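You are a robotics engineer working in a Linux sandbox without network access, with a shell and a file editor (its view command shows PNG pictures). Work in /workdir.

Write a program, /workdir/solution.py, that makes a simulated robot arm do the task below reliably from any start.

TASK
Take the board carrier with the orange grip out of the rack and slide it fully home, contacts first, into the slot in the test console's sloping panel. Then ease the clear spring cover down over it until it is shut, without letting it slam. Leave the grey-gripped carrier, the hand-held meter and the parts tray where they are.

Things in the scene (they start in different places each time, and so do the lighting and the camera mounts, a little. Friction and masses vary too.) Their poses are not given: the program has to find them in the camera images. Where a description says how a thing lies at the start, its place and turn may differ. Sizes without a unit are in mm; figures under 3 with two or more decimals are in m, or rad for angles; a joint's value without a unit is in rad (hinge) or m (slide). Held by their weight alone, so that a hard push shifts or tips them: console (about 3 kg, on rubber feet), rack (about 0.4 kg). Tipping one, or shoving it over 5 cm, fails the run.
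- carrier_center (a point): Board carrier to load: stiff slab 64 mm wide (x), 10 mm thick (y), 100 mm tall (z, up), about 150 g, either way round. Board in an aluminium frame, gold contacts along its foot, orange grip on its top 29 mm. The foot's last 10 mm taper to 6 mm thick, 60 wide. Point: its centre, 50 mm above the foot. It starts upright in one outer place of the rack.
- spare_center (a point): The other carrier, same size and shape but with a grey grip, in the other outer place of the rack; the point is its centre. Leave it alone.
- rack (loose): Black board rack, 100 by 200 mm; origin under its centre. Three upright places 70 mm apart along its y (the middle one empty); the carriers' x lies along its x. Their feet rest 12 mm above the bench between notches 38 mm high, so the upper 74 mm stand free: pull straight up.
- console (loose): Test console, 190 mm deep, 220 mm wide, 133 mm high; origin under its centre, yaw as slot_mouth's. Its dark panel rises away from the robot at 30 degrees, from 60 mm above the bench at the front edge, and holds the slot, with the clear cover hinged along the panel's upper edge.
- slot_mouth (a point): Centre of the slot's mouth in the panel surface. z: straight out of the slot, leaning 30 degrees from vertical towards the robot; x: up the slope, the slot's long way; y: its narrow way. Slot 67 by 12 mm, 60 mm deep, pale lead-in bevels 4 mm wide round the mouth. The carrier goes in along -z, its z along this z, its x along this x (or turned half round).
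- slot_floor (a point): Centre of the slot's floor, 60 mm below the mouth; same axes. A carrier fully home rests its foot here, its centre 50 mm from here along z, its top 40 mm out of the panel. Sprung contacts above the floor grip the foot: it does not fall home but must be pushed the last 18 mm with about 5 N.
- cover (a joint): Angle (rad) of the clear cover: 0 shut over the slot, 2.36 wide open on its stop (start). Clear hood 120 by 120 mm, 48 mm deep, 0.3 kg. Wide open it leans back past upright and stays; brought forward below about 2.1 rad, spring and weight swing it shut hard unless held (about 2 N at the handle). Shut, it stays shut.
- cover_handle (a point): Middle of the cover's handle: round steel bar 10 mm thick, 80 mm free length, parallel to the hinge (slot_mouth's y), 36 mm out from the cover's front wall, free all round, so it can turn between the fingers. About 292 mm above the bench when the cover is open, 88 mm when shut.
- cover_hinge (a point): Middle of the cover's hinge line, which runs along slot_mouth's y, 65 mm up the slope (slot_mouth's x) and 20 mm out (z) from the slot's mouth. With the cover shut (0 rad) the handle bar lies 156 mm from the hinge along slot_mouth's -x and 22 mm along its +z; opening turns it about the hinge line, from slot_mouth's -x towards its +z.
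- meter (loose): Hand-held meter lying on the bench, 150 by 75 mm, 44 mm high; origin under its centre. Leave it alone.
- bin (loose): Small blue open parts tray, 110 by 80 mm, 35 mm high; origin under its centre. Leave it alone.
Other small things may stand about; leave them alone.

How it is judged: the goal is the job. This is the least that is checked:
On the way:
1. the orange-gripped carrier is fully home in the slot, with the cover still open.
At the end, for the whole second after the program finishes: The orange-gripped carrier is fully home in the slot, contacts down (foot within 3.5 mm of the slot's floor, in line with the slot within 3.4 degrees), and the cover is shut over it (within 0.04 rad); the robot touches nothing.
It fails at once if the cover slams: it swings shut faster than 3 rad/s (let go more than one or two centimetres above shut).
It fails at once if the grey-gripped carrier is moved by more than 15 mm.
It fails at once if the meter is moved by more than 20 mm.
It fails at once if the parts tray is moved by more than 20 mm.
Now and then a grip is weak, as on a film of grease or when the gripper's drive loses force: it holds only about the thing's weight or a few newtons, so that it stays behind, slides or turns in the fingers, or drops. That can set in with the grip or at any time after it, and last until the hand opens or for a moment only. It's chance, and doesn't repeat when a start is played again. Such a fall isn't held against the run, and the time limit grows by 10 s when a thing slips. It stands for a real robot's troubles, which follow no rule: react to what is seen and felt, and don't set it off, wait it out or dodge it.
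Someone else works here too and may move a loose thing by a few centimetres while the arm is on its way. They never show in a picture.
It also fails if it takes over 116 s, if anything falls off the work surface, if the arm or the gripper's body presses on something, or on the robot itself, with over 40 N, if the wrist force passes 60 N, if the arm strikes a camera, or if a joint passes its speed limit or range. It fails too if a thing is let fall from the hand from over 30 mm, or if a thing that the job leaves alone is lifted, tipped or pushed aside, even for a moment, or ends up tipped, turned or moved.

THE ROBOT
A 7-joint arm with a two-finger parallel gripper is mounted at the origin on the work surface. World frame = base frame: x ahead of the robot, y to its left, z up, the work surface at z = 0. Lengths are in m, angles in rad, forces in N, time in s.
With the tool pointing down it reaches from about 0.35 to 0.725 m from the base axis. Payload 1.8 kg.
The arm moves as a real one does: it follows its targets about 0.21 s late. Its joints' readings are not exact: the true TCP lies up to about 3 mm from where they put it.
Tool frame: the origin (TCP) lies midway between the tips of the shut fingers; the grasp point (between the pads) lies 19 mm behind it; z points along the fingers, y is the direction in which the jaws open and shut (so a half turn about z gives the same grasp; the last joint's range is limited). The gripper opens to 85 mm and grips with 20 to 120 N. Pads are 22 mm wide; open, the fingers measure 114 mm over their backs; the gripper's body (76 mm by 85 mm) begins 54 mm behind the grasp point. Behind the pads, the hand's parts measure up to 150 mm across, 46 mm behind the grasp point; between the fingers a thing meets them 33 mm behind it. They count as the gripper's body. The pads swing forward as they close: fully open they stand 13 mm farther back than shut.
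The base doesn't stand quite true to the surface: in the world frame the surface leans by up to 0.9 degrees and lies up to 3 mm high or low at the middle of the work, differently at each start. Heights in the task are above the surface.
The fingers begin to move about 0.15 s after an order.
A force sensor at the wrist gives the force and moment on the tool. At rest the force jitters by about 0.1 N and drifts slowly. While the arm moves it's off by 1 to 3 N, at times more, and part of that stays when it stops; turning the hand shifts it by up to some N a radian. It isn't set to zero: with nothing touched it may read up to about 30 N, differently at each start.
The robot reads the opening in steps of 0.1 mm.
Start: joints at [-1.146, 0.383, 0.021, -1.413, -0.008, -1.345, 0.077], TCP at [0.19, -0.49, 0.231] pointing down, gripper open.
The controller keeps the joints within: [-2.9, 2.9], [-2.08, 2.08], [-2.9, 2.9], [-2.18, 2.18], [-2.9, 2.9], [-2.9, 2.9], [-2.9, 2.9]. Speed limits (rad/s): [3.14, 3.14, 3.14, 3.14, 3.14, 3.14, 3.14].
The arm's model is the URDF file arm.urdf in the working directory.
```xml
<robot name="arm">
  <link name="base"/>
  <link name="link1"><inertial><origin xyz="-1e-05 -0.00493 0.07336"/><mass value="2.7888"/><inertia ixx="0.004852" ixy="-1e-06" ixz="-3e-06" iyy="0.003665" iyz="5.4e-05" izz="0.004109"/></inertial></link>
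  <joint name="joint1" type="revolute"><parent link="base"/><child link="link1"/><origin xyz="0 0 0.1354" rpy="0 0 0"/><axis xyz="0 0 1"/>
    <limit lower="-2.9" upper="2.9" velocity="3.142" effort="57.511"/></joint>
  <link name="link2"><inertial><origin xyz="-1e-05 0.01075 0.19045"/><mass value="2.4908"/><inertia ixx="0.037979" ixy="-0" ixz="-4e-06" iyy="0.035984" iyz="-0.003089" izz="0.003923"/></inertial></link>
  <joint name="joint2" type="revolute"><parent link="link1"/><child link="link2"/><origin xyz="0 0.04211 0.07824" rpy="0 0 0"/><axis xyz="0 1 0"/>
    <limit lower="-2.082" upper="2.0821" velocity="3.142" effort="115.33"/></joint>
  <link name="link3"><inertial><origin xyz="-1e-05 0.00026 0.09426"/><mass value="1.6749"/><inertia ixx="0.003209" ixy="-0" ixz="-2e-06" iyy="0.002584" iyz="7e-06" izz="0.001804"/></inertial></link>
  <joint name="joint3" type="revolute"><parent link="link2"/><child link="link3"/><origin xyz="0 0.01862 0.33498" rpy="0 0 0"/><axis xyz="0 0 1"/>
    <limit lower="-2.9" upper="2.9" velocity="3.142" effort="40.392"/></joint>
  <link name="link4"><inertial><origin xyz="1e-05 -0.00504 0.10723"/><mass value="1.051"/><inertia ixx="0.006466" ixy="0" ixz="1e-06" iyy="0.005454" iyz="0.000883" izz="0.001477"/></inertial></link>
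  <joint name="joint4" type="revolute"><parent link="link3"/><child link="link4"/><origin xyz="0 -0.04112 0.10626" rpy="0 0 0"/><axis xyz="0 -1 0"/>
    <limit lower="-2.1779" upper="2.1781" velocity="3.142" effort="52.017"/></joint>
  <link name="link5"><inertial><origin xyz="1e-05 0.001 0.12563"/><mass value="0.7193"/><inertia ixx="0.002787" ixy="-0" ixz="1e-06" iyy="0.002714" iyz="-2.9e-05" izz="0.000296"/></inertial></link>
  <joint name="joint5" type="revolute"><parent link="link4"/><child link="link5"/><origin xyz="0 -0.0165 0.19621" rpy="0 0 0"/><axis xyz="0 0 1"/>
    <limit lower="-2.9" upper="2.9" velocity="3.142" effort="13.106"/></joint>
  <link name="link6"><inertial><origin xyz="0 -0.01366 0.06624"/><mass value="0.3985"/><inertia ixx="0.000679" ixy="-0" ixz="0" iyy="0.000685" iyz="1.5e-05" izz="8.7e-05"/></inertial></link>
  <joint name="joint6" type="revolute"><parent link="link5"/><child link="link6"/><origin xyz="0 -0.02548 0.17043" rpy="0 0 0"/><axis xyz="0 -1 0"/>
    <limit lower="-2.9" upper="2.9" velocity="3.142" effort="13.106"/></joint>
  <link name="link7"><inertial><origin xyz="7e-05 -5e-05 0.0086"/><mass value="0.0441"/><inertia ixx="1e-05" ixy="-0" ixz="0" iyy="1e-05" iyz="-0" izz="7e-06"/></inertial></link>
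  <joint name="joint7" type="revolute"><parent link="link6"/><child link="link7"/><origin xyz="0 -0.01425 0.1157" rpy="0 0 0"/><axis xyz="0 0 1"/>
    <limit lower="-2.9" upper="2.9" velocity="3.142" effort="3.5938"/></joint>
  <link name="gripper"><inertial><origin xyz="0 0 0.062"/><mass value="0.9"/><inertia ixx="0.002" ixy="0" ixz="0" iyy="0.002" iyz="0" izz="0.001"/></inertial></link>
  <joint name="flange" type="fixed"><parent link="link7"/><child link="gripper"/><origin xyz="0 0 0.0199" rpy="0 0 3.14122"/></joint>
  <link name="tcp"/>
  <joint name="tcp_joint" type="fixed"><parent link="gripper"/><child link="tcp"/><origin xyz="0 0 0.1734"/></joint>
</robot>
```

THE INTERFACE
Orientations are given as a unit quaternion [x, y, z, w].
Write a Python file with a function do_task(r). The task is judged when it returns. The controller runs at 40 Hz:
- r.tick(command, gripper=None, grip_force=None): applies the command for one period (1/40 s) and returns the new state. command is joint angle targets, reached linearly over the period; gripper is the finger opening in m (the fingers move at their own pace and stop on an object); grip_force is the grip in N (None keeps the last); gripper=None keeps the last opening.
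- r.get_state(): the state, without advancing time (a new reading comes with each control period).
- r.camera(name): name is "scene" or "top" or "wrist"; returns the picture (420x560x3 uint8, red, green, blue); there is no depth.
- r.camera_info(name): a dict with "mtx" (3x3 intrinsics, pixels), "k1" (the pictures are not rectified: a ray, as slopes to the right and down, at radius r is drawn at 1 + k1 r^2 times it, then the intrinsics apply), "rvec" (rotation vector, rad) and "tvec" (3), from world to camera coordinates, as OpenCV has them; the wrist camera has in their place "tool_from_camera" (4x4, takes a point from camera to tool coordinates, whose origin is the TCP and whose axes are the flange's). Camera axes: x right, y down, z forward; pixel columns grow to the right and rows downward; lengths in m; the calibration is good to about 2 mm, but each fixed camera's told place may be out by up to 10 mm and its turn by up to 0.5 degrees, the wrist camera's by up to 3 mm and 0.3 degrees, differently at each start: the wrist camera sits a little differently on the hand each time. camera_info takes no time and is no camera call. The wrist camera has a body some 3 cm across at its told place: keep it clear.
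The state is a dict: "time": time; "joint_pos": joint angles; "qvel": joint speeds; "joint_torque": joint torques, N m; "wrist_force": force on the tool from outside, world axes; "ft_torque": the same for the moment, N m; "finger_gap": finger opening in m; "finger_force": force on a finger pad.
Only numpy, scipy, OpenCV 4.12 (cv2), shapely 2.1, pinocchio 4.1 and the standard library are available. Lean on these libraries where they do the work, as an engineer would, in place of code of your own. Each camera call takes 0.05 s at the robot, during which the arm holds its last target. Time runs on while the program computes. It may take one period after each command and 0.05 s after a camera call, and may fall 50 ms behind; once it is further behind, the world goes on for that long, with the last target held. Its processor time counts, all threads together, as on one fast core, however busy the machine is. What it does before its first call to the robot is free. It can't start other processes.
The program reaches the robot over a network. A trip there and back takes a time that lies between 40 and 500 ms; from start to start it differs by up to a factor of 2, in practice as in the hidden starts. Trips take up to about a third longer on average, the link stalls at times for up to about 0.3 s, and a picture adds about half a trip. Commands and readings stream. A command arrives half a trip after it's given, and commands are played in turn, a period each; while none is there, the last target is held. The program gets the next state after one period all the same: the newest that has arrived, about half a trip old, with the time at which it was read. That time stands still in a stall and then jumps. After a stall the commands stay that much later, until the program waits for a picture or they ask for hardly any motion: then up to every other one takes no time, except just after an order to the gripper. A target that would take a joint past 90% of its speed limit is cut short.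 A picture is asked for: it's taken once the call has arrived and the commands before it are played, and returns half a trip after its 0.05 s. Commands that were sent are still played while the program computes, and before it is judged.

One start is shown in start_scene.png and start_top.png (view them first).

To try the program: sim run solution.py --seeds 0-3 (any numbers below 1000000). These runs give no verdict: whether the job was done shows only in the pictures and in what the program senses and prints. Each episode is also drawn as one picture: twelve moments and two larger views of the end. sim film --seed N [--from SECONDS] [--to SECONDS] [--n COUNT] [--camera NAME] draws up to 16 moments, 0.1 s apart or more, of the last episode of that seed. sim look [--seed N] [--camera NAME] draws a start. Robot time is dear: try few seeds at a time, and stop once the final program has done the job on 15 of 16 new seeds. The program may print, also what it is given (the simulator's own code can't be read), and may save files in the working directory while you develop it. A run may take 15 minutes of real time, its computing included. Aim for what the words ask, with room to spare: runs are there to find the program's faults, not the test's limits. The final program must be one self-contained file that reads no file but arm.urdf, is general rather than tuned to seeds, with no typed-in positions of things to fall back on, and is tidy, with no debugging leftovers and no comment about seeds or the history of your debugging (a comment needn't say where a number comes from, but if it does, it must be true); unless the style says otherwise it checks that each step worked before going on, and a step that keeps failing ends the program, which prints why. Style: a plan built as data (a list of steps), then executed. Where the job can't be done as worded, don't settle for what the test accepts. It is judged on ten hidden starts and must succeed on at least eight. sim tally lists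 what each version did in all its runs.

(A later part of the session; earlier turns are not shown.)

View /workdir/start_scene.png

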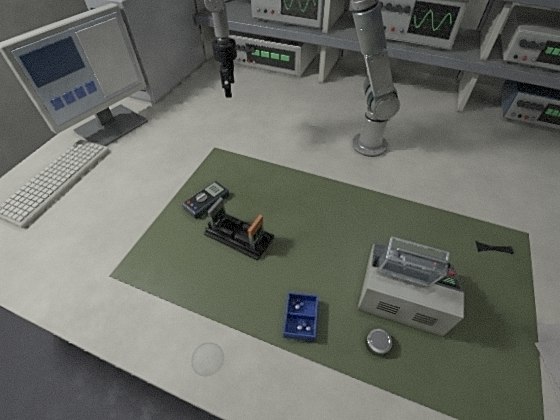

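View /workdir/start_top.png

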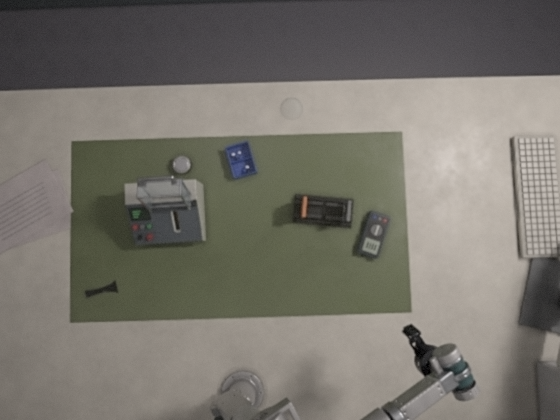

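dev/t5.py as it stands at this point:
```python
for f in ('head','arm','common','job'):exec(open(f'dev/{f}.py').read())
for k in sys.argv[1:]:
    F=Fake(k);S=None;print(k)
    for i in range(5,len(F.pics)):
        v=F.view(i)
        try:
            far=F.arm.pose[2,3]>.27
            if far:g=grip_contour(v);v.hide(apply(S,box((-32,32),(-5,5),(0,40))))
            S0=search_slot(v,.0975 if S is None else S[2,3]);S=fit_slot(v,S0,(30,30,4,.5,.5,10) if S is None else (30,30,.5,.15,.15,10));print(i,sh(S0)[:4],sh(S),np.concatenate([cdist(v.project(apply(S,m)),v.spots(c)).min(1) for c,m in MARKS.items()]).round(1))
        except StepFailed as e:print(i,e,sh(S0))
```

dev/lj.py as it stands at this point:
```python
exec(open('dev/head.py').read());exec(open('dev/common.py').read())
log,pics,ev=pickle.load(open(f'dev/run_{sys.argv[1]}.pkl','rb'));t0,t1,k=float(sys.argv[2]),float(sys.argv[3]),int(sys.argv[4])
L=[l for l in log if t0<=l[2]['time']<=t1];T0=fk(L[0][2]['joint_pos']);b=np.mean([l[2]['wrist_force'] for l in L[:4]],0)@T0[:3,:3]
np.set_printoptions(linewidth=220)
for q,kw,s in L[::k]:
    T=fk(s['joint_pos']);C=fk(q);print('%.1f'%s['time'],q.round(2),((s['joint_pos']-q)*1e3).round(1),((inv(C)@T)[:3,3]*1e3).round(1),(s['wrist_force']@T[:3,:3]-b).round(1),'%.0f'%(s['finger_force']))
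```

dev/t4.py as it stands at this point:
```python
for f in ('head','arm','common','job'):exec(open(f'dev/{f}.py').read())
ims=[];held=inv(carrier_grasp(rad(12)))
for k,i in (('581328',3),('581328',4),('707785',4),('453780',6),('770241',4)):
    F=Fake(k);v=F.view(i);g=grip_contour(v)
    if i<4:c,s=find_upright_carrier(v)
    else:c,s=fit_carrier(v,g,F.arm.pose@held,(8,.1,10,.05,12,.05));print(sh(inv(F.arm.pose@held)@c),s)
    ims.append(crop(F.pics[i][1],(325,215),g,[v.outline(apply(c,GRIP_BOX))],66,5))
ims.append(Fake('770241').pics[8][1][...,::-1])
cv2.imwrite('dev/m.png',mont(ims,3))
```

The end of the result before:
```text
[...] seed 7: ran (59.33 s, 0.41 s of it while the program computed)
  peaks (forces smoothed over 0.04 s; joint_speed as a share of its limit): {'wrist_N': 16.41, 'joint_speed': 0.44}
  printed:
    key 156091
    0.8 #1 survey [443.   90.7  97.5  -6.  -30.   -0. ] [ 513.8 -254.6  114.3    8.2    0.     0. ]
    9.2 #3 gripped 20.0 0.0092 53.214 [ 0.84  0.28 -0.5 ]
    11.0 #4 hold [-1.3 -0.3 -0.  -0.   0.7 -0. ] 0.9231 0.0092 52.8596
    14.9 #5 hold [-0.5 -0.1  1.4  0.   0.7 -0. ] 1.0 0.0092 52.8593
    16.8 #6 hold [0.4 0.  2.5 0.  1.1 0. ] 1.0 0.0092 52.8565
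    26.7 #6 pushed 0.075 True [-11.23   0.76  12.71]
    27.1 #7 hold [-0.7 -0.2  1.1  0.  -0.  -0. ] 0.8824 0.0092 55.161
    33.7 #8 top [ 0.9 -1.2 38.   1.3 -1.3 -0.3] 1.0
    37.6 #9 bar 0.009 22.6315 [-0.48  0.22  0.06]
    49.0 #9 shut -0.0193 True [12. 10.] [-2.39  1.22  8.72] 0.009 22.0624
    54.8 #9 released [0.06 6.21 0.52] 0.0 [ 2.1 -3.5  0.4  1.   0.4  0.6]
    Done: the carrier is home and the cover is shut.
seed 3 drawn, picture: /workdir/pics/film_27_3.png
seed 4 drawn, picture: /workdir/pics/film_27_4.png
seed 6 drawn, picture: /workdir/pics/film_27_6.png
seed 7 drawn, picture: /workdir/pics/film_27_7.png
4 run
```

```bash
cd /workdir; sim run dev/try.py --seeds 11-18 | grep -v -e ' slot \[' -e ' carrier \[' -e drawn
```

```text
seed 11: ran (57.53 s, 0.48 s of it while the program computed)
  peaks (forces smoothed over 0.04 s; joint_speed as a share of its limit): {'wrist_N': 15.18, 'joint_speed': 0.48}
  printed:
    key 924858
    0.7 #1 survey [417.  221.8  97.5 -12.  -30.    0. ] [ 359.2 -250.5  117.1  -22.9    0.     0. ]
    8.1 #3 gripped 12.0 0.0092 53.3594 [ 1.22 -0.73  0.37]
    9.8 #4 hold [-1.7 -0.1 -0.6 -0.  -2.4 -0. ] 0.8919 0.0092 52.8397
    13.9 #5 hold [-2.2 -0.2 -1.3 -0.  -5.1 -0. ] 0.8435 0.0092 52.844
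    15.9 #6 hold [-1.5 -0.2 -0.8 -0.  -1.8 -0. ] 0.938 0.0092 52.8478
    17.3 #7 hold [-1.4 -0.2 -0.6 -0.  -1.7 -0. ] 0.9365 0.0092 52.8539
    26.6 #7 pushed 0.0743 True [-9.05 -0.23 13.38]
    26.9 #8 hold [-1.6 -0.2  0.  -0.  -3.5 -0. ] 0.8571 0.0092 55.2206
    37.3 #9 top [-0.7 -0.8 41.4  1.3 -2.1 -0.9] 0.9813
    40.9 #10 bar 0.009 22.6228 [-1.37 -0.93  0.19]
    51.4 #10 shut -0.067 True [20. 10.] [-4.67 -2.37  8.51] 0.009 25.2377
    53.2 #10 released [1.36 4.79 0.28] 0.0 [ 0.2 -1.1  0.1  0.1 -0.   0.1]
    Done: the carrier is home and the cover is shut.
seed 12: ran (54.54 s, 0.36 s of it while the program computed)
  peaks (forces smoothed over 0.04 s; joint_speed as a share of its limit): {'wrist_N': 12.99, 'joint_speed': 0.43}
  printed:
    key 960916
    0.8 #1 survey [604.7 108.   97.5  -8.  -30.    0. ] [ 428.7 -222.3  114.7   -7.     0.     0. ]
    8.7 #3 gripped 12.0 0.0091 53.1946 [0.4  0.2  1.58]
    10.5 #4 hold [-0.8 -0.1  0.5 -0.  -1.2 -0. ] 0.9845 0.0091 52.8484
    14.3 #5 hold [-0.9 -0.2  0.  -0.  -1.1 -0. ] 0.8095 0.0091 52.8367
    16.3 #6 hold [-1.  -0.2  0.1 -0.  -1.2 -0. ] 0.7119 0.0091 52.8484
    26.2 #6 pushed 0.0744 True [-8.2  -0.61 11.06]
    26.6 #7 hold [-0.9 -0.2  0.3 -0.  -1.1 -0. ] 0.6557 0.0091 54.8705
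    33.2 #8 top [-1.7 -0.4 39.1  1.3 -1.  -1.6] 0.9913
    36.7 #9 bar 0.009 22.6601 [-0.24  0.12  0.15]
    48.3 #9 shut -0.0272 True [20. 15.] [-4.2  -0.11  7.27] 0.009 22.0871
    50.2 #9 released [-0.33  8.56  0.24] 0.0 [ 1.6 -1.3  0.5  0.2  0.1  0.1]
    Done: the carrier is home and the cover is shut.
seed 13: ran (57.99 s, 0.32 s of it while the program computed)
  peaks (forces smoothed over 0.04 s; joint_speed as a share of its limit): {'wrist_N': 16.27, 'joint_speed': 0.46}; upsets: ['console was moved 32 mm at 12.6 s']
  printed:
    key 672110
    0.8 #1 survey [552.3 117.8  97.5  -6.  -30.   -0. ] [ 490.9 -184.4  114.   -11.7    0.     0. ]
    8.8 #3 gripped 12.0 0.0091 53.0044 [ 0.54 -0.19  1.47]
    10.6 #4 hold [-2.5 -0.  -3.4  0.  -0.5 -0. ] 0.9182 0.0091 52.5985
    14.1 #5 hold [-2.3 -0.  -3.2 -0.  -0.4  0. ] 0.9917 0.0091 52.6225
    16.1 #6 hold [-2.1 -0.1 -2.9  0.  -0.2 -0. ] 1.0 0.0091 52.6243
    26.1 #6 pushed 0.0749 True [-10.11   0.88  12.91]
    26.4 #7 hold [-1.5 -0.  -1.8  0.   0.4  0. ] 0.9917 0.0091 55.0361
    33.2 #8 top [ 1.  -0.9 40.3  0.4 -1.6  0.3] 1.0
    36.9 #9 bar 0.0089 22.9475 [ 0.92 -0.07  0.71]
    47.5 #9 shut -0.0253 True [20. 10.] [-4.28  0.67  8.44] 0.0089 23.9491
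    53.4 #9 released [0.37 5.8  0.58] 0.0 [-0.8 -2.1  0.4 -0.  -0.1  0.3]
    Done: the carrier is home and the cover is shut.
seed 14: ran (24.23 s, 0.05 s of it while the program computed)
  peaks (forces smoothed over 0.04 s; joint_speed as a share of its limit): {'wrist_N': 1.67, 'joint_speed': 0.2}
  printed:
    key 504032
    0.9 #1 survey [495.3 193.3  97.5  10.  -30.    0. ] [ 663.1 -201.3  115.8   25.6    0.     0. ]
    Could not sight the carrier: the orange-gripped carrier is not seen standing in the rack.
    Could not sight the carrier: the orange-gripped carrier is not seen standing in the rack.
    Could not sight the carrier: the orange-gripped carrier is not seen standing in the rack.
    Giving up: that step has failed 3 times. The job is not done.
seed 15: ran (42.15 s, 0.53 s of it while the program computed)
  peaks (forces smoothed over 0.04 s; joint_speed as a share of its limit): {'wrist_N': 19.91, 'joint_speed': 0.51}
  printed:
    key 882195
    0.8 #1 survey [458.8 105.4  97.5 -10.  -30.   -0. ] [ 594.2 -361.8  112.5   -5.2    0.     0. ]
    8.9 #3 gripped 8.0 0.0091 53.0964 [-0.2   0.27  1.12]
    10.8 #4 hold [-0.   0.2  0.5  0.  -1.   0. ] 0.7321 0.0091 52.6481
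    15.4 #5 hold [-1.2 -0.1 -1.8 -0.  -1.3 -0. ] 0.8807 0.0091 52.6823
    17.5 #6 hold [-1.2 -0.2 -1.6  0.  -1.5 -0. ] 0.8548 0.0091 52.6966
    28.1 #6 pushed 0.0767 True [-11.46   0.78  15.82]
    28.6 #7 hold [-1.1 -0.2 -1.3 -0.  -1.9 -0. ] 0.8448 0.0091 55.7801
    Could not check that it is home: too little of the panel's marks and the slot's rim is in sight.
    Could not check that it is home: too little of the panel's marks and the slot's rim is in sight.
    Could not check that it is home: too little of the panel's marks and the slot's rim is in sight.
    Giving up: that step has failed 3 times. The job is not done.
seed 16: ran (55.99 s, 0.42 s of it while the program computed)
  peaks (forces smoothed over 0.04 s; joint_speed as a share of its limit): {'wrist_N': 15.54, 'joint_speed': 0.49}; upsets: ['console was moved 20 mm at 13.6 s']
  printed:
    key 517560
    0.7 #1 survey [443.2 159.8  97.5  -4.  -30.    0. ] [ 554.6 -427.6  113.1    7.8    0.     0. ]
    8.2 #3 gripped 12.0 0.0092 53.3321 [-0.49  0.09  1.32]
    10.0 #4 hold [-1.  -0.1  0.7 -0.  -3.2 -0. ] 0.9385 0.0092 52.9731
    14.7 #5 hold [-0.5 -0.2  0.9 -0.  -0.6 -0. ] 0.8626 0.0092 52.9584
    16.8 #6 hold [-0.1 -0.2  1.6 -0.  -0.6 -0. ] 0.8738 0.0092 52.9797
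    25.9 #6 pushed 0.075 True [-8.82 -1.74 13.66]
    26.2 #7 hold [-0.4 -0.2  2.2 -0.  -3.5 -0. ] 0.8716 0.0092 55.418
    32.6 #8 top [-1.4 -0.5 39.8  1.5 -1.  -1.6] 0.9817
    36.1 #9 bar 0.009 22.8724 [0.48 0.2  0.55]
    46.0 #9 shut -0.0343 True [16. 10.] [-4.12 -1.13  8.48] 0.009 23.9505
    51.7 #9 released [0.13 6.49 0.67] 0.0 [-0.9 -2.1  0.4  0.2 -0.1  0.4]
    Done: the carrier is home and the cover is shut.
seed 17: ran (56.25 s, 0.32 s of it while the program computed)
  peaks (forces smoothed over 0.04 s; joint_speed as a share of its limit): {'wrist_N': 14.2, 'joint_speed': 0.43}
  printed:
    key 189492
    0.9 #1 survey [574.5  37.8  97.5  -4.  -30.    0. ] [ 582.4 -315.5  117.    13.7    0.     0. ]
    9.2 #3 gripped 12.0 0.0091 53.0382 [0.54 0.3  1.76]
    11.1 #4 hold [-0.8  0.1 -0.3  0.  -0.4  0. ] 1.0 0.0091 52.7398
    14.9 #5 hold [-1.8 -0.2 -1.5  0.  -1.4 -0. ] 1.0 0.0091 52.7528
    17.0 #6 hold [-1.6 -0.2 -1.1 -0.  -1.1 -0. ] 0.8644 0.0091 52.7551
    27.9 #6 pushed 0.0765 True [-8.95  0.47 11.68]
    28.3 #7 hold [-1.  -0.1 -0.   0.  -0.7 -0. ] 1.0 0.0091 54.7822
    35.1 #8 top [-0.4 -0.5 38.7  0.5 -1.7 -0. ] 1.0
    38.9 #9 bar 0.009 22.6792 [-0.24  0.13  0.09]
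    50.0 #9 shut -0.0602 True [20. 10.] [-6.89  4.42  6.83] 0.009 25.3384
    51.8 #9 released [ 1.49 -0.22  0.7 ] 0.0 [-2.3  0.7 -0.   0.  -0.2 -0.1]
    Done: the carrier is home and the cover is shut.
seed 18: ran (61.23 s, 0.52 s of it while the program computed)
  peaks (forces smoothed over 0.04 s; joint_speed as a share of its limit): {'wrist_N': 12.18, 'joint_speed': 0.45}; upsets: ['console was moved 35 mm at 15.8 s']
  printed:
    key 347412
    0.7 #1 survey [519.3 244.4  97.5 -12.  -30.    0. ] [ 588.  -295.3  114.9    8.7    0.     0. ]
    8.6 #3 gripped 12.0 0.0091 53.084 [-0.63  0.81  1.17]
    10.3 #4 hold [-2.1 -0.1 -1.8 -0.  -2.4 -0. ] 0.9223 0.0091 52.7792
    14.8 #5 hold [-1.8 -0.2 -1.5 -0.  -1.3 -0. ] 0.7686 0.0091 52.7973
    16.6 #6 hold [-1.5 -0.3 -0.9 -0.  -1.  -0. ] 0.975 0.0091 52.7981
    18.1 #7 hold [-1.4 -0.2 -0.8 -0.  -1.  -0. ] 0.8919 0.0091 52.7924
    26.9 #7 pushed 0.0741 True [-8.29 -0.1  10.35]
    27.2 #8 hold [-1.7 -0.2 -0.4 -0.  -3.7 -0. ] 0.8796 0.0091 54.6748
    37.5 #9 top [-0.6 -0.9 41.   0.7 -2.1 -0.8] 0.9455
    41.0 #10 bar 0.009 22.5765 [-1.05 -0.5  -0.48]
    51.4 #10 shut -0.0197 True [20. 15.] [-3.87 -1.28  7.22] 0.009 21.4634
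    57.1 #10 released [-0.25  4.9   1.05] 0.6339 [ 4.8 -5.4  0.1 -0.2  0.3  0.5]
    Done: the carrier is home and the cover is shut.
8 run
```

```bash
cd /workdir; cat > dev/t4.py <<'E'
for f in ('head','arm','common','job'):exec(open(f'dev/{f}.py').read())
ims=[];held=inv(carrier_grasp(rad(12)))
for k,i in (('504032',2),('504032',3),('504032',4),('924858',5),('960916',7),('347412',8)):
    F=Fake(k);v=F.view(i);g=grip_contour(v)
    if k=='504032':c,s=find_upright_carrier(v);print(sh(c),s)
    else:c,s=fit_carrier(v,g,F.arm.pose@held,(8,.1,10,.05,12,.05));print(sh(inv(F.arm.pose@held)@c),s)
    ims.append(crop(F.pics[i][1],(325,200),g,[v.outline(apply(c,GRIP_BOX))],80,4))
ims.append(Fake('504032').pics[3][1][...,::-1])
F=Fake('882195');v=F.view(8);ims.append(F.pics[8][1][...,::-1]);ims.append(crop(F.pics[8][1],(150,70),np.r_[v.spots('red'),v.spots('green')],[],80,4))
cv2.imwrite('dev/m.png',mont(ims,3))
E
python3 dev/t4.py; python3 dev/t5.py 882195; python3 dev/lj.py 189492 44.5 52.5 10;python3 dev/lj.py 347412 51 59 12
```

View /workdir/dev/m.png

```text
[ 663.8  -208.59  113.4    23.53    0.      0.  ] 0.9545454545454546
[ 663.83 -210.84  113.31   21.84    0.      0.  ] 0.49504950495049505
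[ 664.22 -211.22  114.6    23.35    0.      0.  ] 0.6039603960396039
[-2.18 -0.24 -1.3  -0.01 -5.1  -0.04] 0.8434782608695652
[-0.86 -0.24  0.32 -0.02 -1.13 -0.04] 0.6557377049180327
[-1.75 -0.2  -0.39 -0.01 -3.72 -0.03] 0.8796296296296297
882195
5 [453.66  98.97  97.5  -12.  ] [453.52  98.42  99.36 -11.93 -30.39  -0.04] [0.1 0.4 0.1 0.3 0.  0.3]
6 [453.53  97.89  99.36 -12.  ] [453.41  98.25  98.98 -12.01 -30.06  -0.08] [0.2 0.6 0.1 1.1 0.7 0.7]
7 [454.32  97.96  98.98 -12.  ] [454.25  98.    98.86 -11.79 -29.99  -0.02] [  1.2 114.2 115.8   0.2   0.8   0.8]
8 too little of the panel's marks and the slot's rim is in sight [454.18  97.73  98.86 -12.   -30.     0.  ]
9 too little of the panel's marks and the slot's rim is in sight [454.23  97.68  98.86 -12.   -30.     0.  ]
10 too little of the panel's marks and the slot's rim is in sight [454.02  97.55  98.86 -12.   -30.     0.  ]
44.5 [ 0.2   0.25 -0.   -2.09 -0.2  -0.47 -1.14] [  2.7 -21.2   0.2  10.2  10.4 -32.2 -10.3] [  0.6   1.6 -10.5] [-0.4  0.2 -0.5] 24
44.8 [ 0.2   0.25 -0.   -2.09 -0.2  -0.47 -1.14] [ 1.7 -3.3  0.2  1.3  1.4 -5.1 -1.6] [ 0.7  0.  -1.6] [-0.1  0.3 -0. ] 24
45.0 [ 0.2   0.25 -0.   -2.09 -0.2  -0.47 -1.14] [ 0.8 -0.3  0.4  0.   1.2 -0.4 -0.2] [ 0.7 -0.2 -0.1] [ 0.7 -0.  -0.2] 24
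45.3 [ 0.2   0.25 -0.   -2.09 -0.2  -0.47 -1.14] [ 0.9 -5.4  0.6  1.7  3.8 -7.1 -2.4] [ 0.6  0.1 -2.5] [ 1.2 -0.3 -0.1] 24
45.5 [ 0.2   0.26 -0.   -2.09 -0.2  -0.46 -1.14] [  1.1  -8.    0.6   2.6   5.1 -10.6  -3.6] [ 0.6  0.2 -3.7] [ 1.5 -0.6 -0.3] 24
45.8 [ 0.2   0.26 -0.   -2.09 -0.2  -0.46 -1.13] [ 0.9 -6.6  0.8  1.8  4.3 -8.6 -3. ] [ 0.7  0.  -3. ] [ 1.8 -0.5 -0.1] 24
46.0 [ 0.2   0.27 -0.   -2.09 -0.21 -0.45 -1.13] [ 1.  -7.6  0.8  1.9  4.6 -9.7 -3.4] [ 0.6  0.  -3.4] [ 2.  -0.5  0.1] 24
46.3 [ 0.2   0.27 -0.   -2.1  -0.21 -0.45 -1.13] [ 0.9 -7.1  0.9  1.6  4.3 -9.  -3.1] [ 0.6 -0.  -3.1] [ 2.6 -1.1 -0.8] 24
46.5 [ 0.2   0.27 -0.   -2.1  -0.21 -0.44 -1.13] [ 1.  -7.6  1.   1.5  4.4 -9.4 -3.3] [ 0.7 -0.1 -3.3] [ 3.2 -1.4 -0.2] 24
46.8 [ 0.2   0.28 -0.   -2.1  -0.21 -0.44 -1.13] [ 0.9 -7.3  1.   1.3  4.3 -9.  -3.2] [ 0.7 -0.2 -3.1] [ 3.3 -1.6 -0.1] 24
47.0 [ 0.2   0.28 -0.   -2.1  -0.21 -0.43 -1.13] [ 1.1 -7.5  0.9  1.2  4.8 -8.9 -3.2] [ 0.7 -0.2 -3.2] [ 3.6 -2.3  0.2] 24
47.3 [ 0.2   0.29 -0.   -2.1  -0.22 -0.43 -1.12] [ 1.2 -7.5  0.9  0.9  4.7 -8.8 -3.2] [ 0.7 -0.3 -3.2] [ 3.6 -2.4 -0.3] 24
47.5 [ 0.2   0.29 -0.   -2.1  -0.22 -0.42 -1.12] [ 1.3 -7.8  0.8  0.8  4.9 -9.  -3.3] [ 0.7 -0.4 -3.3] [ 3.5 -2.3  0.2] 24
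47.8 [ 0.2   0.3  -0.   -2.1  -0.22 -0.42 -1.12] [ 1.3 -7.8  0.9  0.5  4.9 -8.9 -3.2] [ 0.7 -0.5 -3.2] [ 3.4 -2.2  0.4] 24
48.0 [ 0.2   0.3  -0.   -2.1  -0.22 -0.41 -1.12] [ 1.4 -7.9  0.9  0.3  4.9 -8.9 -3.2] [ 0.8 -0.5 -3.2] [ 3.3 -2.3 -0.4] 24
48.3 [ 0.2   0.31 -0.   -2.1  -0.23 -0.41 -1.12] [ 1.5 -7.9  0.9  0.1  4.9 -8.7 -3.2] [ 0.8 -0.6 -3.2] [ 3.4 -2.5  0.3] 24
48.5 [ 0.2   0.31 -0.   -2.1  -0.23 -0.4  -1.11] [ 1.5 -8.   0.9 -0.1  5.  -8.7 -3.2] [ 0.8 -0.7 -3.2] [ 3.8 -2.4 -0.1] 24
48.8 [ 0.2   0.32 -0.   -2.1  -0.23 -0.4  -1.11] [ 1.6 -8.   1.  -0.3  4.9 -8.6 -3.2] [ 0.8 -0.8 -3.2] [ 3.6 -2.5  0.2] 24
49.0 [ 0.2   0.32 -0.   -2.1  -0.23 -0.39 -1.11] [ 1.7 -8.1  1.  -0.5  5.  -8.5 -3.2] [ 0.8 -0.9 -3.2] [ 4.1 -2.9 -0.8] 24
49.3 [ 0.19  0.33 -0.   -2.1  -0.23 -0.39 -1.11] [ 1.8 -8.3  1.  -0.6  5.  -8.7 -3.1] [ 0.9 -0.9 -3.3] [ 4.1 -3.  -2.3] 25
49.5 [ 0.19  0.33 -0.   -2.1  -0.24 -0.38 -1.11] [ 2.  -8.3  1.  -0.8  4.9 -8.8 -2.9] [ 0.9 -1.1 -3.3] [ 3.5 -3.6 -4.4] 25
49.8 [ 0.19  0.33 -0.   -2.1  -0.24 -0.38 -1.11] [ 1.9 -6.9  0.9 -1.   4.2 -7.3 -2.1] [ 0.9 -1.1 -2.7] [ 4.3 -4.  -6.5] 25
50.0 [ 0.19  0.33 -0.   -2.1  -0.24 -0.38 -1.11] [ 1.6 -3.1  0.9 -0.9  2.3 -3.7 -0.5] [ 0.9 -1.  -1.1] [ 3.9 -4.9 -9.3] 25
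50.3 [ 0.19  0.33 -0.   -2.1  -0.24 -0.38 -1.11] [ 1.5 -2.1  0.9 -0.9  1.7 -2.7  0.1] [ 0.9 -0.9 -0.7] [ 4.1 -4.7 -9.5] 25
50.5 [ 0.19  0.33 -0.   -2.1  -0.24 -0.38 -1.11] [ 1.5 -2.   0.9 -0.9  1.7 -2.6  0.1] [ 0.9 -1.  -0.7] [ 4.2 -4.7 -9.6] 25
50.8 [ 0.19  0.33 -0.   -2.1  -0.24 -0.38 -1.11] [ 1.4 -1.9  0.9 -0.9  1.6 -2.6  0.1] [ 0.9 -1.  -0.6] [ 4.4 -4.6 -9.1] 16
51.0 [ 0.19  0.33 -0.   -2.1  -0.24 -0.38 -1.11] [ 0.3 -0.9 -0.7 -1.  -1.4 -2.7  0. ] [-0.9 -1.  -0.3] [ 2.5 -3.5 -4.5] 3
51.3 [ 0.19  0.33 -0.   -2.1  -0.24 -0.38 -1.11] [-0.4 -0.6 -0.9 -0.9 -2.8 -2.1  0. ] [-1.3 -0.7 -0.2] [ 2.4 -3.  -4.1] 2
51.5 [ 0.19  0.33 -0.   -2.1  -0.24 -0.38 -1.11] [ -1.5  -0.5  -2.1  -0.6 -10.2   1.   -0. ] [-2.6  1.1 -0.3] [ 0.6  1.9 -0.7] 0
51.8 [ 0.19  0.33 -0.   -2.1  -0.24 -0.38 -1.11] [-1.8  0.  -2.4 -0.5 -4.   1.9 -0.1] [-2.3  0.8 -0. ] [ 0.3  1.6 -0. ] 0
52.0 [ 0.2   0.32  0.   -2.1  -0.23 -0.39 -1.11] [-3.1 12.6 -2.2 -1.3 -7.7 15.1  5.7] [-1.9  0.5  5.3] [-0.2  1.6  0.1] 0
52.3 [ 0.2   0.28  0.   -2.1  -0.21 -0.43 -1.13] [ -5.9  48.1  -0.7  -4.6 -22.9  53.5  20.6] [-0.5  0.4 20.3] [ 0.1  1.6 -0.1] 0
51.0 [ 0.77  0.44 -0.   -1.93 -0.5  -0.62 -0.22] [ 3.8 -6.5 -1.3  0.2 -1.1 -8.3  0.8] [-0.8  0.5 -3.5] [ 0.1 -0.1 -0.1] 21
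51.3 [ 0.76  0.44 -0.   -1.93 -0.5  -0.62 -0.22] [ 2.9 -4.1 -1.4 -0.2 -2.7 -5.5  0.4] [-0.7  0.6 -2.2] [-0.6 -0.6 -1.7] 21
51.6 [ 0.76  0.44 -0.   -1.93 -0.5  -0.62 -0.22] [ 2.6 -3.3 -1.3 -0.3 -3.3 -4.6  1. ] [-0.7  0.6 -1.8] [-0.6 -0.9 -2.4] 21
51.9 [ 0.76  0.44 -0.   -1.93 -0.5  -0.62 -0.22] [ 2.6 -3.3 -1.4 -0.3 -3.4 -4.5  1. ] [-0.7  0.6 -1.8] [-0.6 -0.9 -2.4] 21
52.2 [ 0.76  0.44 -0.   -1.93 -0.5  -0.62 -0.22] [ 2.6 -3.  -1.3 -0.3 -2.9 -3.9  0.5] [-0.6  0.5 -1.6] [ 0.  -0.4 -1.2] 5
52.5 [ 0.76  0.44 -0.   -1.93 -0.5  -0.62 -0.22] [ 2.6 -1.2  1.4  0.4 -3.3  3.7  3.9] [ 3.1 -0.  -1.1] [6.5 1.3 2.3] 1
52.8 [ 0.76  0.44 -0.   -1.93 -0.5  -0.62 -0.22] [ 0.8 -0.1  5.5  0.4  0.8  0.8  2.7] [ 3.1 -2.1 -0.4] [6.7 1.  2.8] 1
53.1 [ 0.76  0.44 -0.   -1.93 -0.5  -0.62 -0.22] [-0.1  0.9 11.1  0.   6.  -0.3  2.1] [ 4.6 -5.2  0.1] [ 7.6 -0.6  5.4] 0
53.4 [ 0.76  0.44 -0.   -1.93 -0.5  -0.62 -0.22] [-0.1  1.  11.4  0.1  6.3 -0.5  0.7] [ 4.8 -5.4  0.1] [ 6.5 -0.5  4.8] 1
53.7 [ 0.76  0.44 -0.   -1.93 -0.5  -0.62 -0.22] [-0.1  1.1 11.5  0.1  6.3 -0.5  0.2] [ 4.7 -5.4  0.1] [ 6.5 -0.4  4.7] 1
54.0 [ 0.76  0.44 -0.   -1.93 -0.5  -0.62 -0.22] [-0.1  1.  11.5  0.1  6.2 -0.5  0.2] [ 4.8 -5.4  0.1] [ 6.4 -0.7  4.6] 1
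54.3 [ 0.76  0.44 -0.   -1.93 -0.5  -0.62 -0.22] [-0.1  1.1 11.5  0.1  6.3 -0.5  0.2] [ 4.8 -5.4  0.1] [ 6.6 -0.6  4.6] 1
54.6 [ 0.76  0.44 -0.   -1.93 -0.5  -0.62 -0.22] [-0.1  1.  11.5  0.1  6.3 -0.6  0.1] [ 4.8 -5.4  0.1] [ 6.2 -0.3  4.8] 1
54.9 [ 0.76  0.44 -0.   -1.93 -0.5  -0.62 -0.22] [-0.1  1.  11.5  0.1  6.3 -0.6  0.2] [ 4.8 -5.4  0.1] [ 6.4 -0.6  4.5] 1
55.2 [ 0.76  0.44 -0.   -1.93 -0.5  -0.62 -0.22] [-0.1  1.  11.5  0.1  6.3 -0.6  0.2] [ 4.8 -5.4  0.1] [ 6.3 -0.6  4.7] 1
55.5 [ 0.76  0.44 -0.   -1.93 -0.5  -0.62 -0.22] [-0.1  1.1 11.5  0.1  6.3 -0.6  0.1] [ 4.8 -5.4  0.1] [ 6.6 -0.5  5. ] 1
55.8 [ 0.76  0.44 -0.   -1.93 -0.5  -0.62 -0.22] [-0.1  1.  11.5  0.1  6.3 -0.5  0.1] [ 4.8 -5.4  0.1] [ 6.4 -0.4  4.8] 1
56.1 [ 0.76  0.44 -0.   -1.93 -0.5  -0.62 -0.22] [-0.1  1.  11.4  0.1  6.3 -0.6  0.2] [ 4.7 -5.4  0.1] [ 6.5 -0.3  4.6] 1
56.4 [ 0.76  0.44 -0.   -1.93 -0.5  -0.62 -0.22] [-0.1  1.1 11.4  0.1  6.2 -0.5  0.1] [ 4.8 -5.4  0.1] [ 6.3 -0.6  4.4] 1
56.7 [ 0.76  0.44 -0.   -1.93 -0.5  -0.62 -0.22] [-0.1  1.  11.5  0.1  6.2 -0.5  0.2] [ 4.8 -5.4  0.1] [ 6.5 -0.7  4.5] 1
57.0 [ 0.76  0.44 -0.   -1.93 -0.5  -0.62 -0.22] [-0.1  1.  11.5  0.1  6.3 -0.5  0.2] [ 4.8 -5.4  0.1] [ 6.4 -0.6  4.6] 1
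57.3 [ 0.77  0.43  0.   -1.93 -0.49 -0.64 -0.23] [-4.6 13.8 11.4 -2.7 -3.1 14.7  7.8] [ 4.7 -5.4  6.8] [ 6.3 -0.6  4.7] 1
57.6 [ 0.78  0.4   0.   -1.92 -0.47 -0.68 -0.25] [-14.5  40.4   8.9 -11.3 -19.7  48.   19.3] [ 3.  -5.3 21.8] [ 7.8 -1.4  5.8] 0
57.9 [ 0.79  0.37  0.   -1.91 -0.45 -0.72 -0.27] [-14.1  37.2   2.  -13.7 -21.2  46.5  18.6] [-0.5 -2.1 21.2] [ 7.4 -1.3  5.1] 0
58.2 [ 0.81  0.33  0.   -1.89 -0.43 -0.77 -0.28] [-13.8  34.9   0.3 -14.2 -19.9  48.4  16.3] [-0.1 -0.5 20.5] [ 8.3 -2.5  5.9] 0
58.5 [ 0.82  0.31  0.   -1.88 -0.41 -0.81 -0.29] [-14.   33.4   0.  -16.  -17.9  49.5  14.2] [-0.  -0.1 20.4] [ 7.4 -2.4  5.4] 0
58.8 [ 0.83  0.28  0.   -1.86 -0.4  -0.85 -0.3 ] [-14.1  31.8  -0.  -18.  -15.7  50.3  12.3] [ 0.  -0.  20.4] [ 7.4 -2.4  6.1] 0
```

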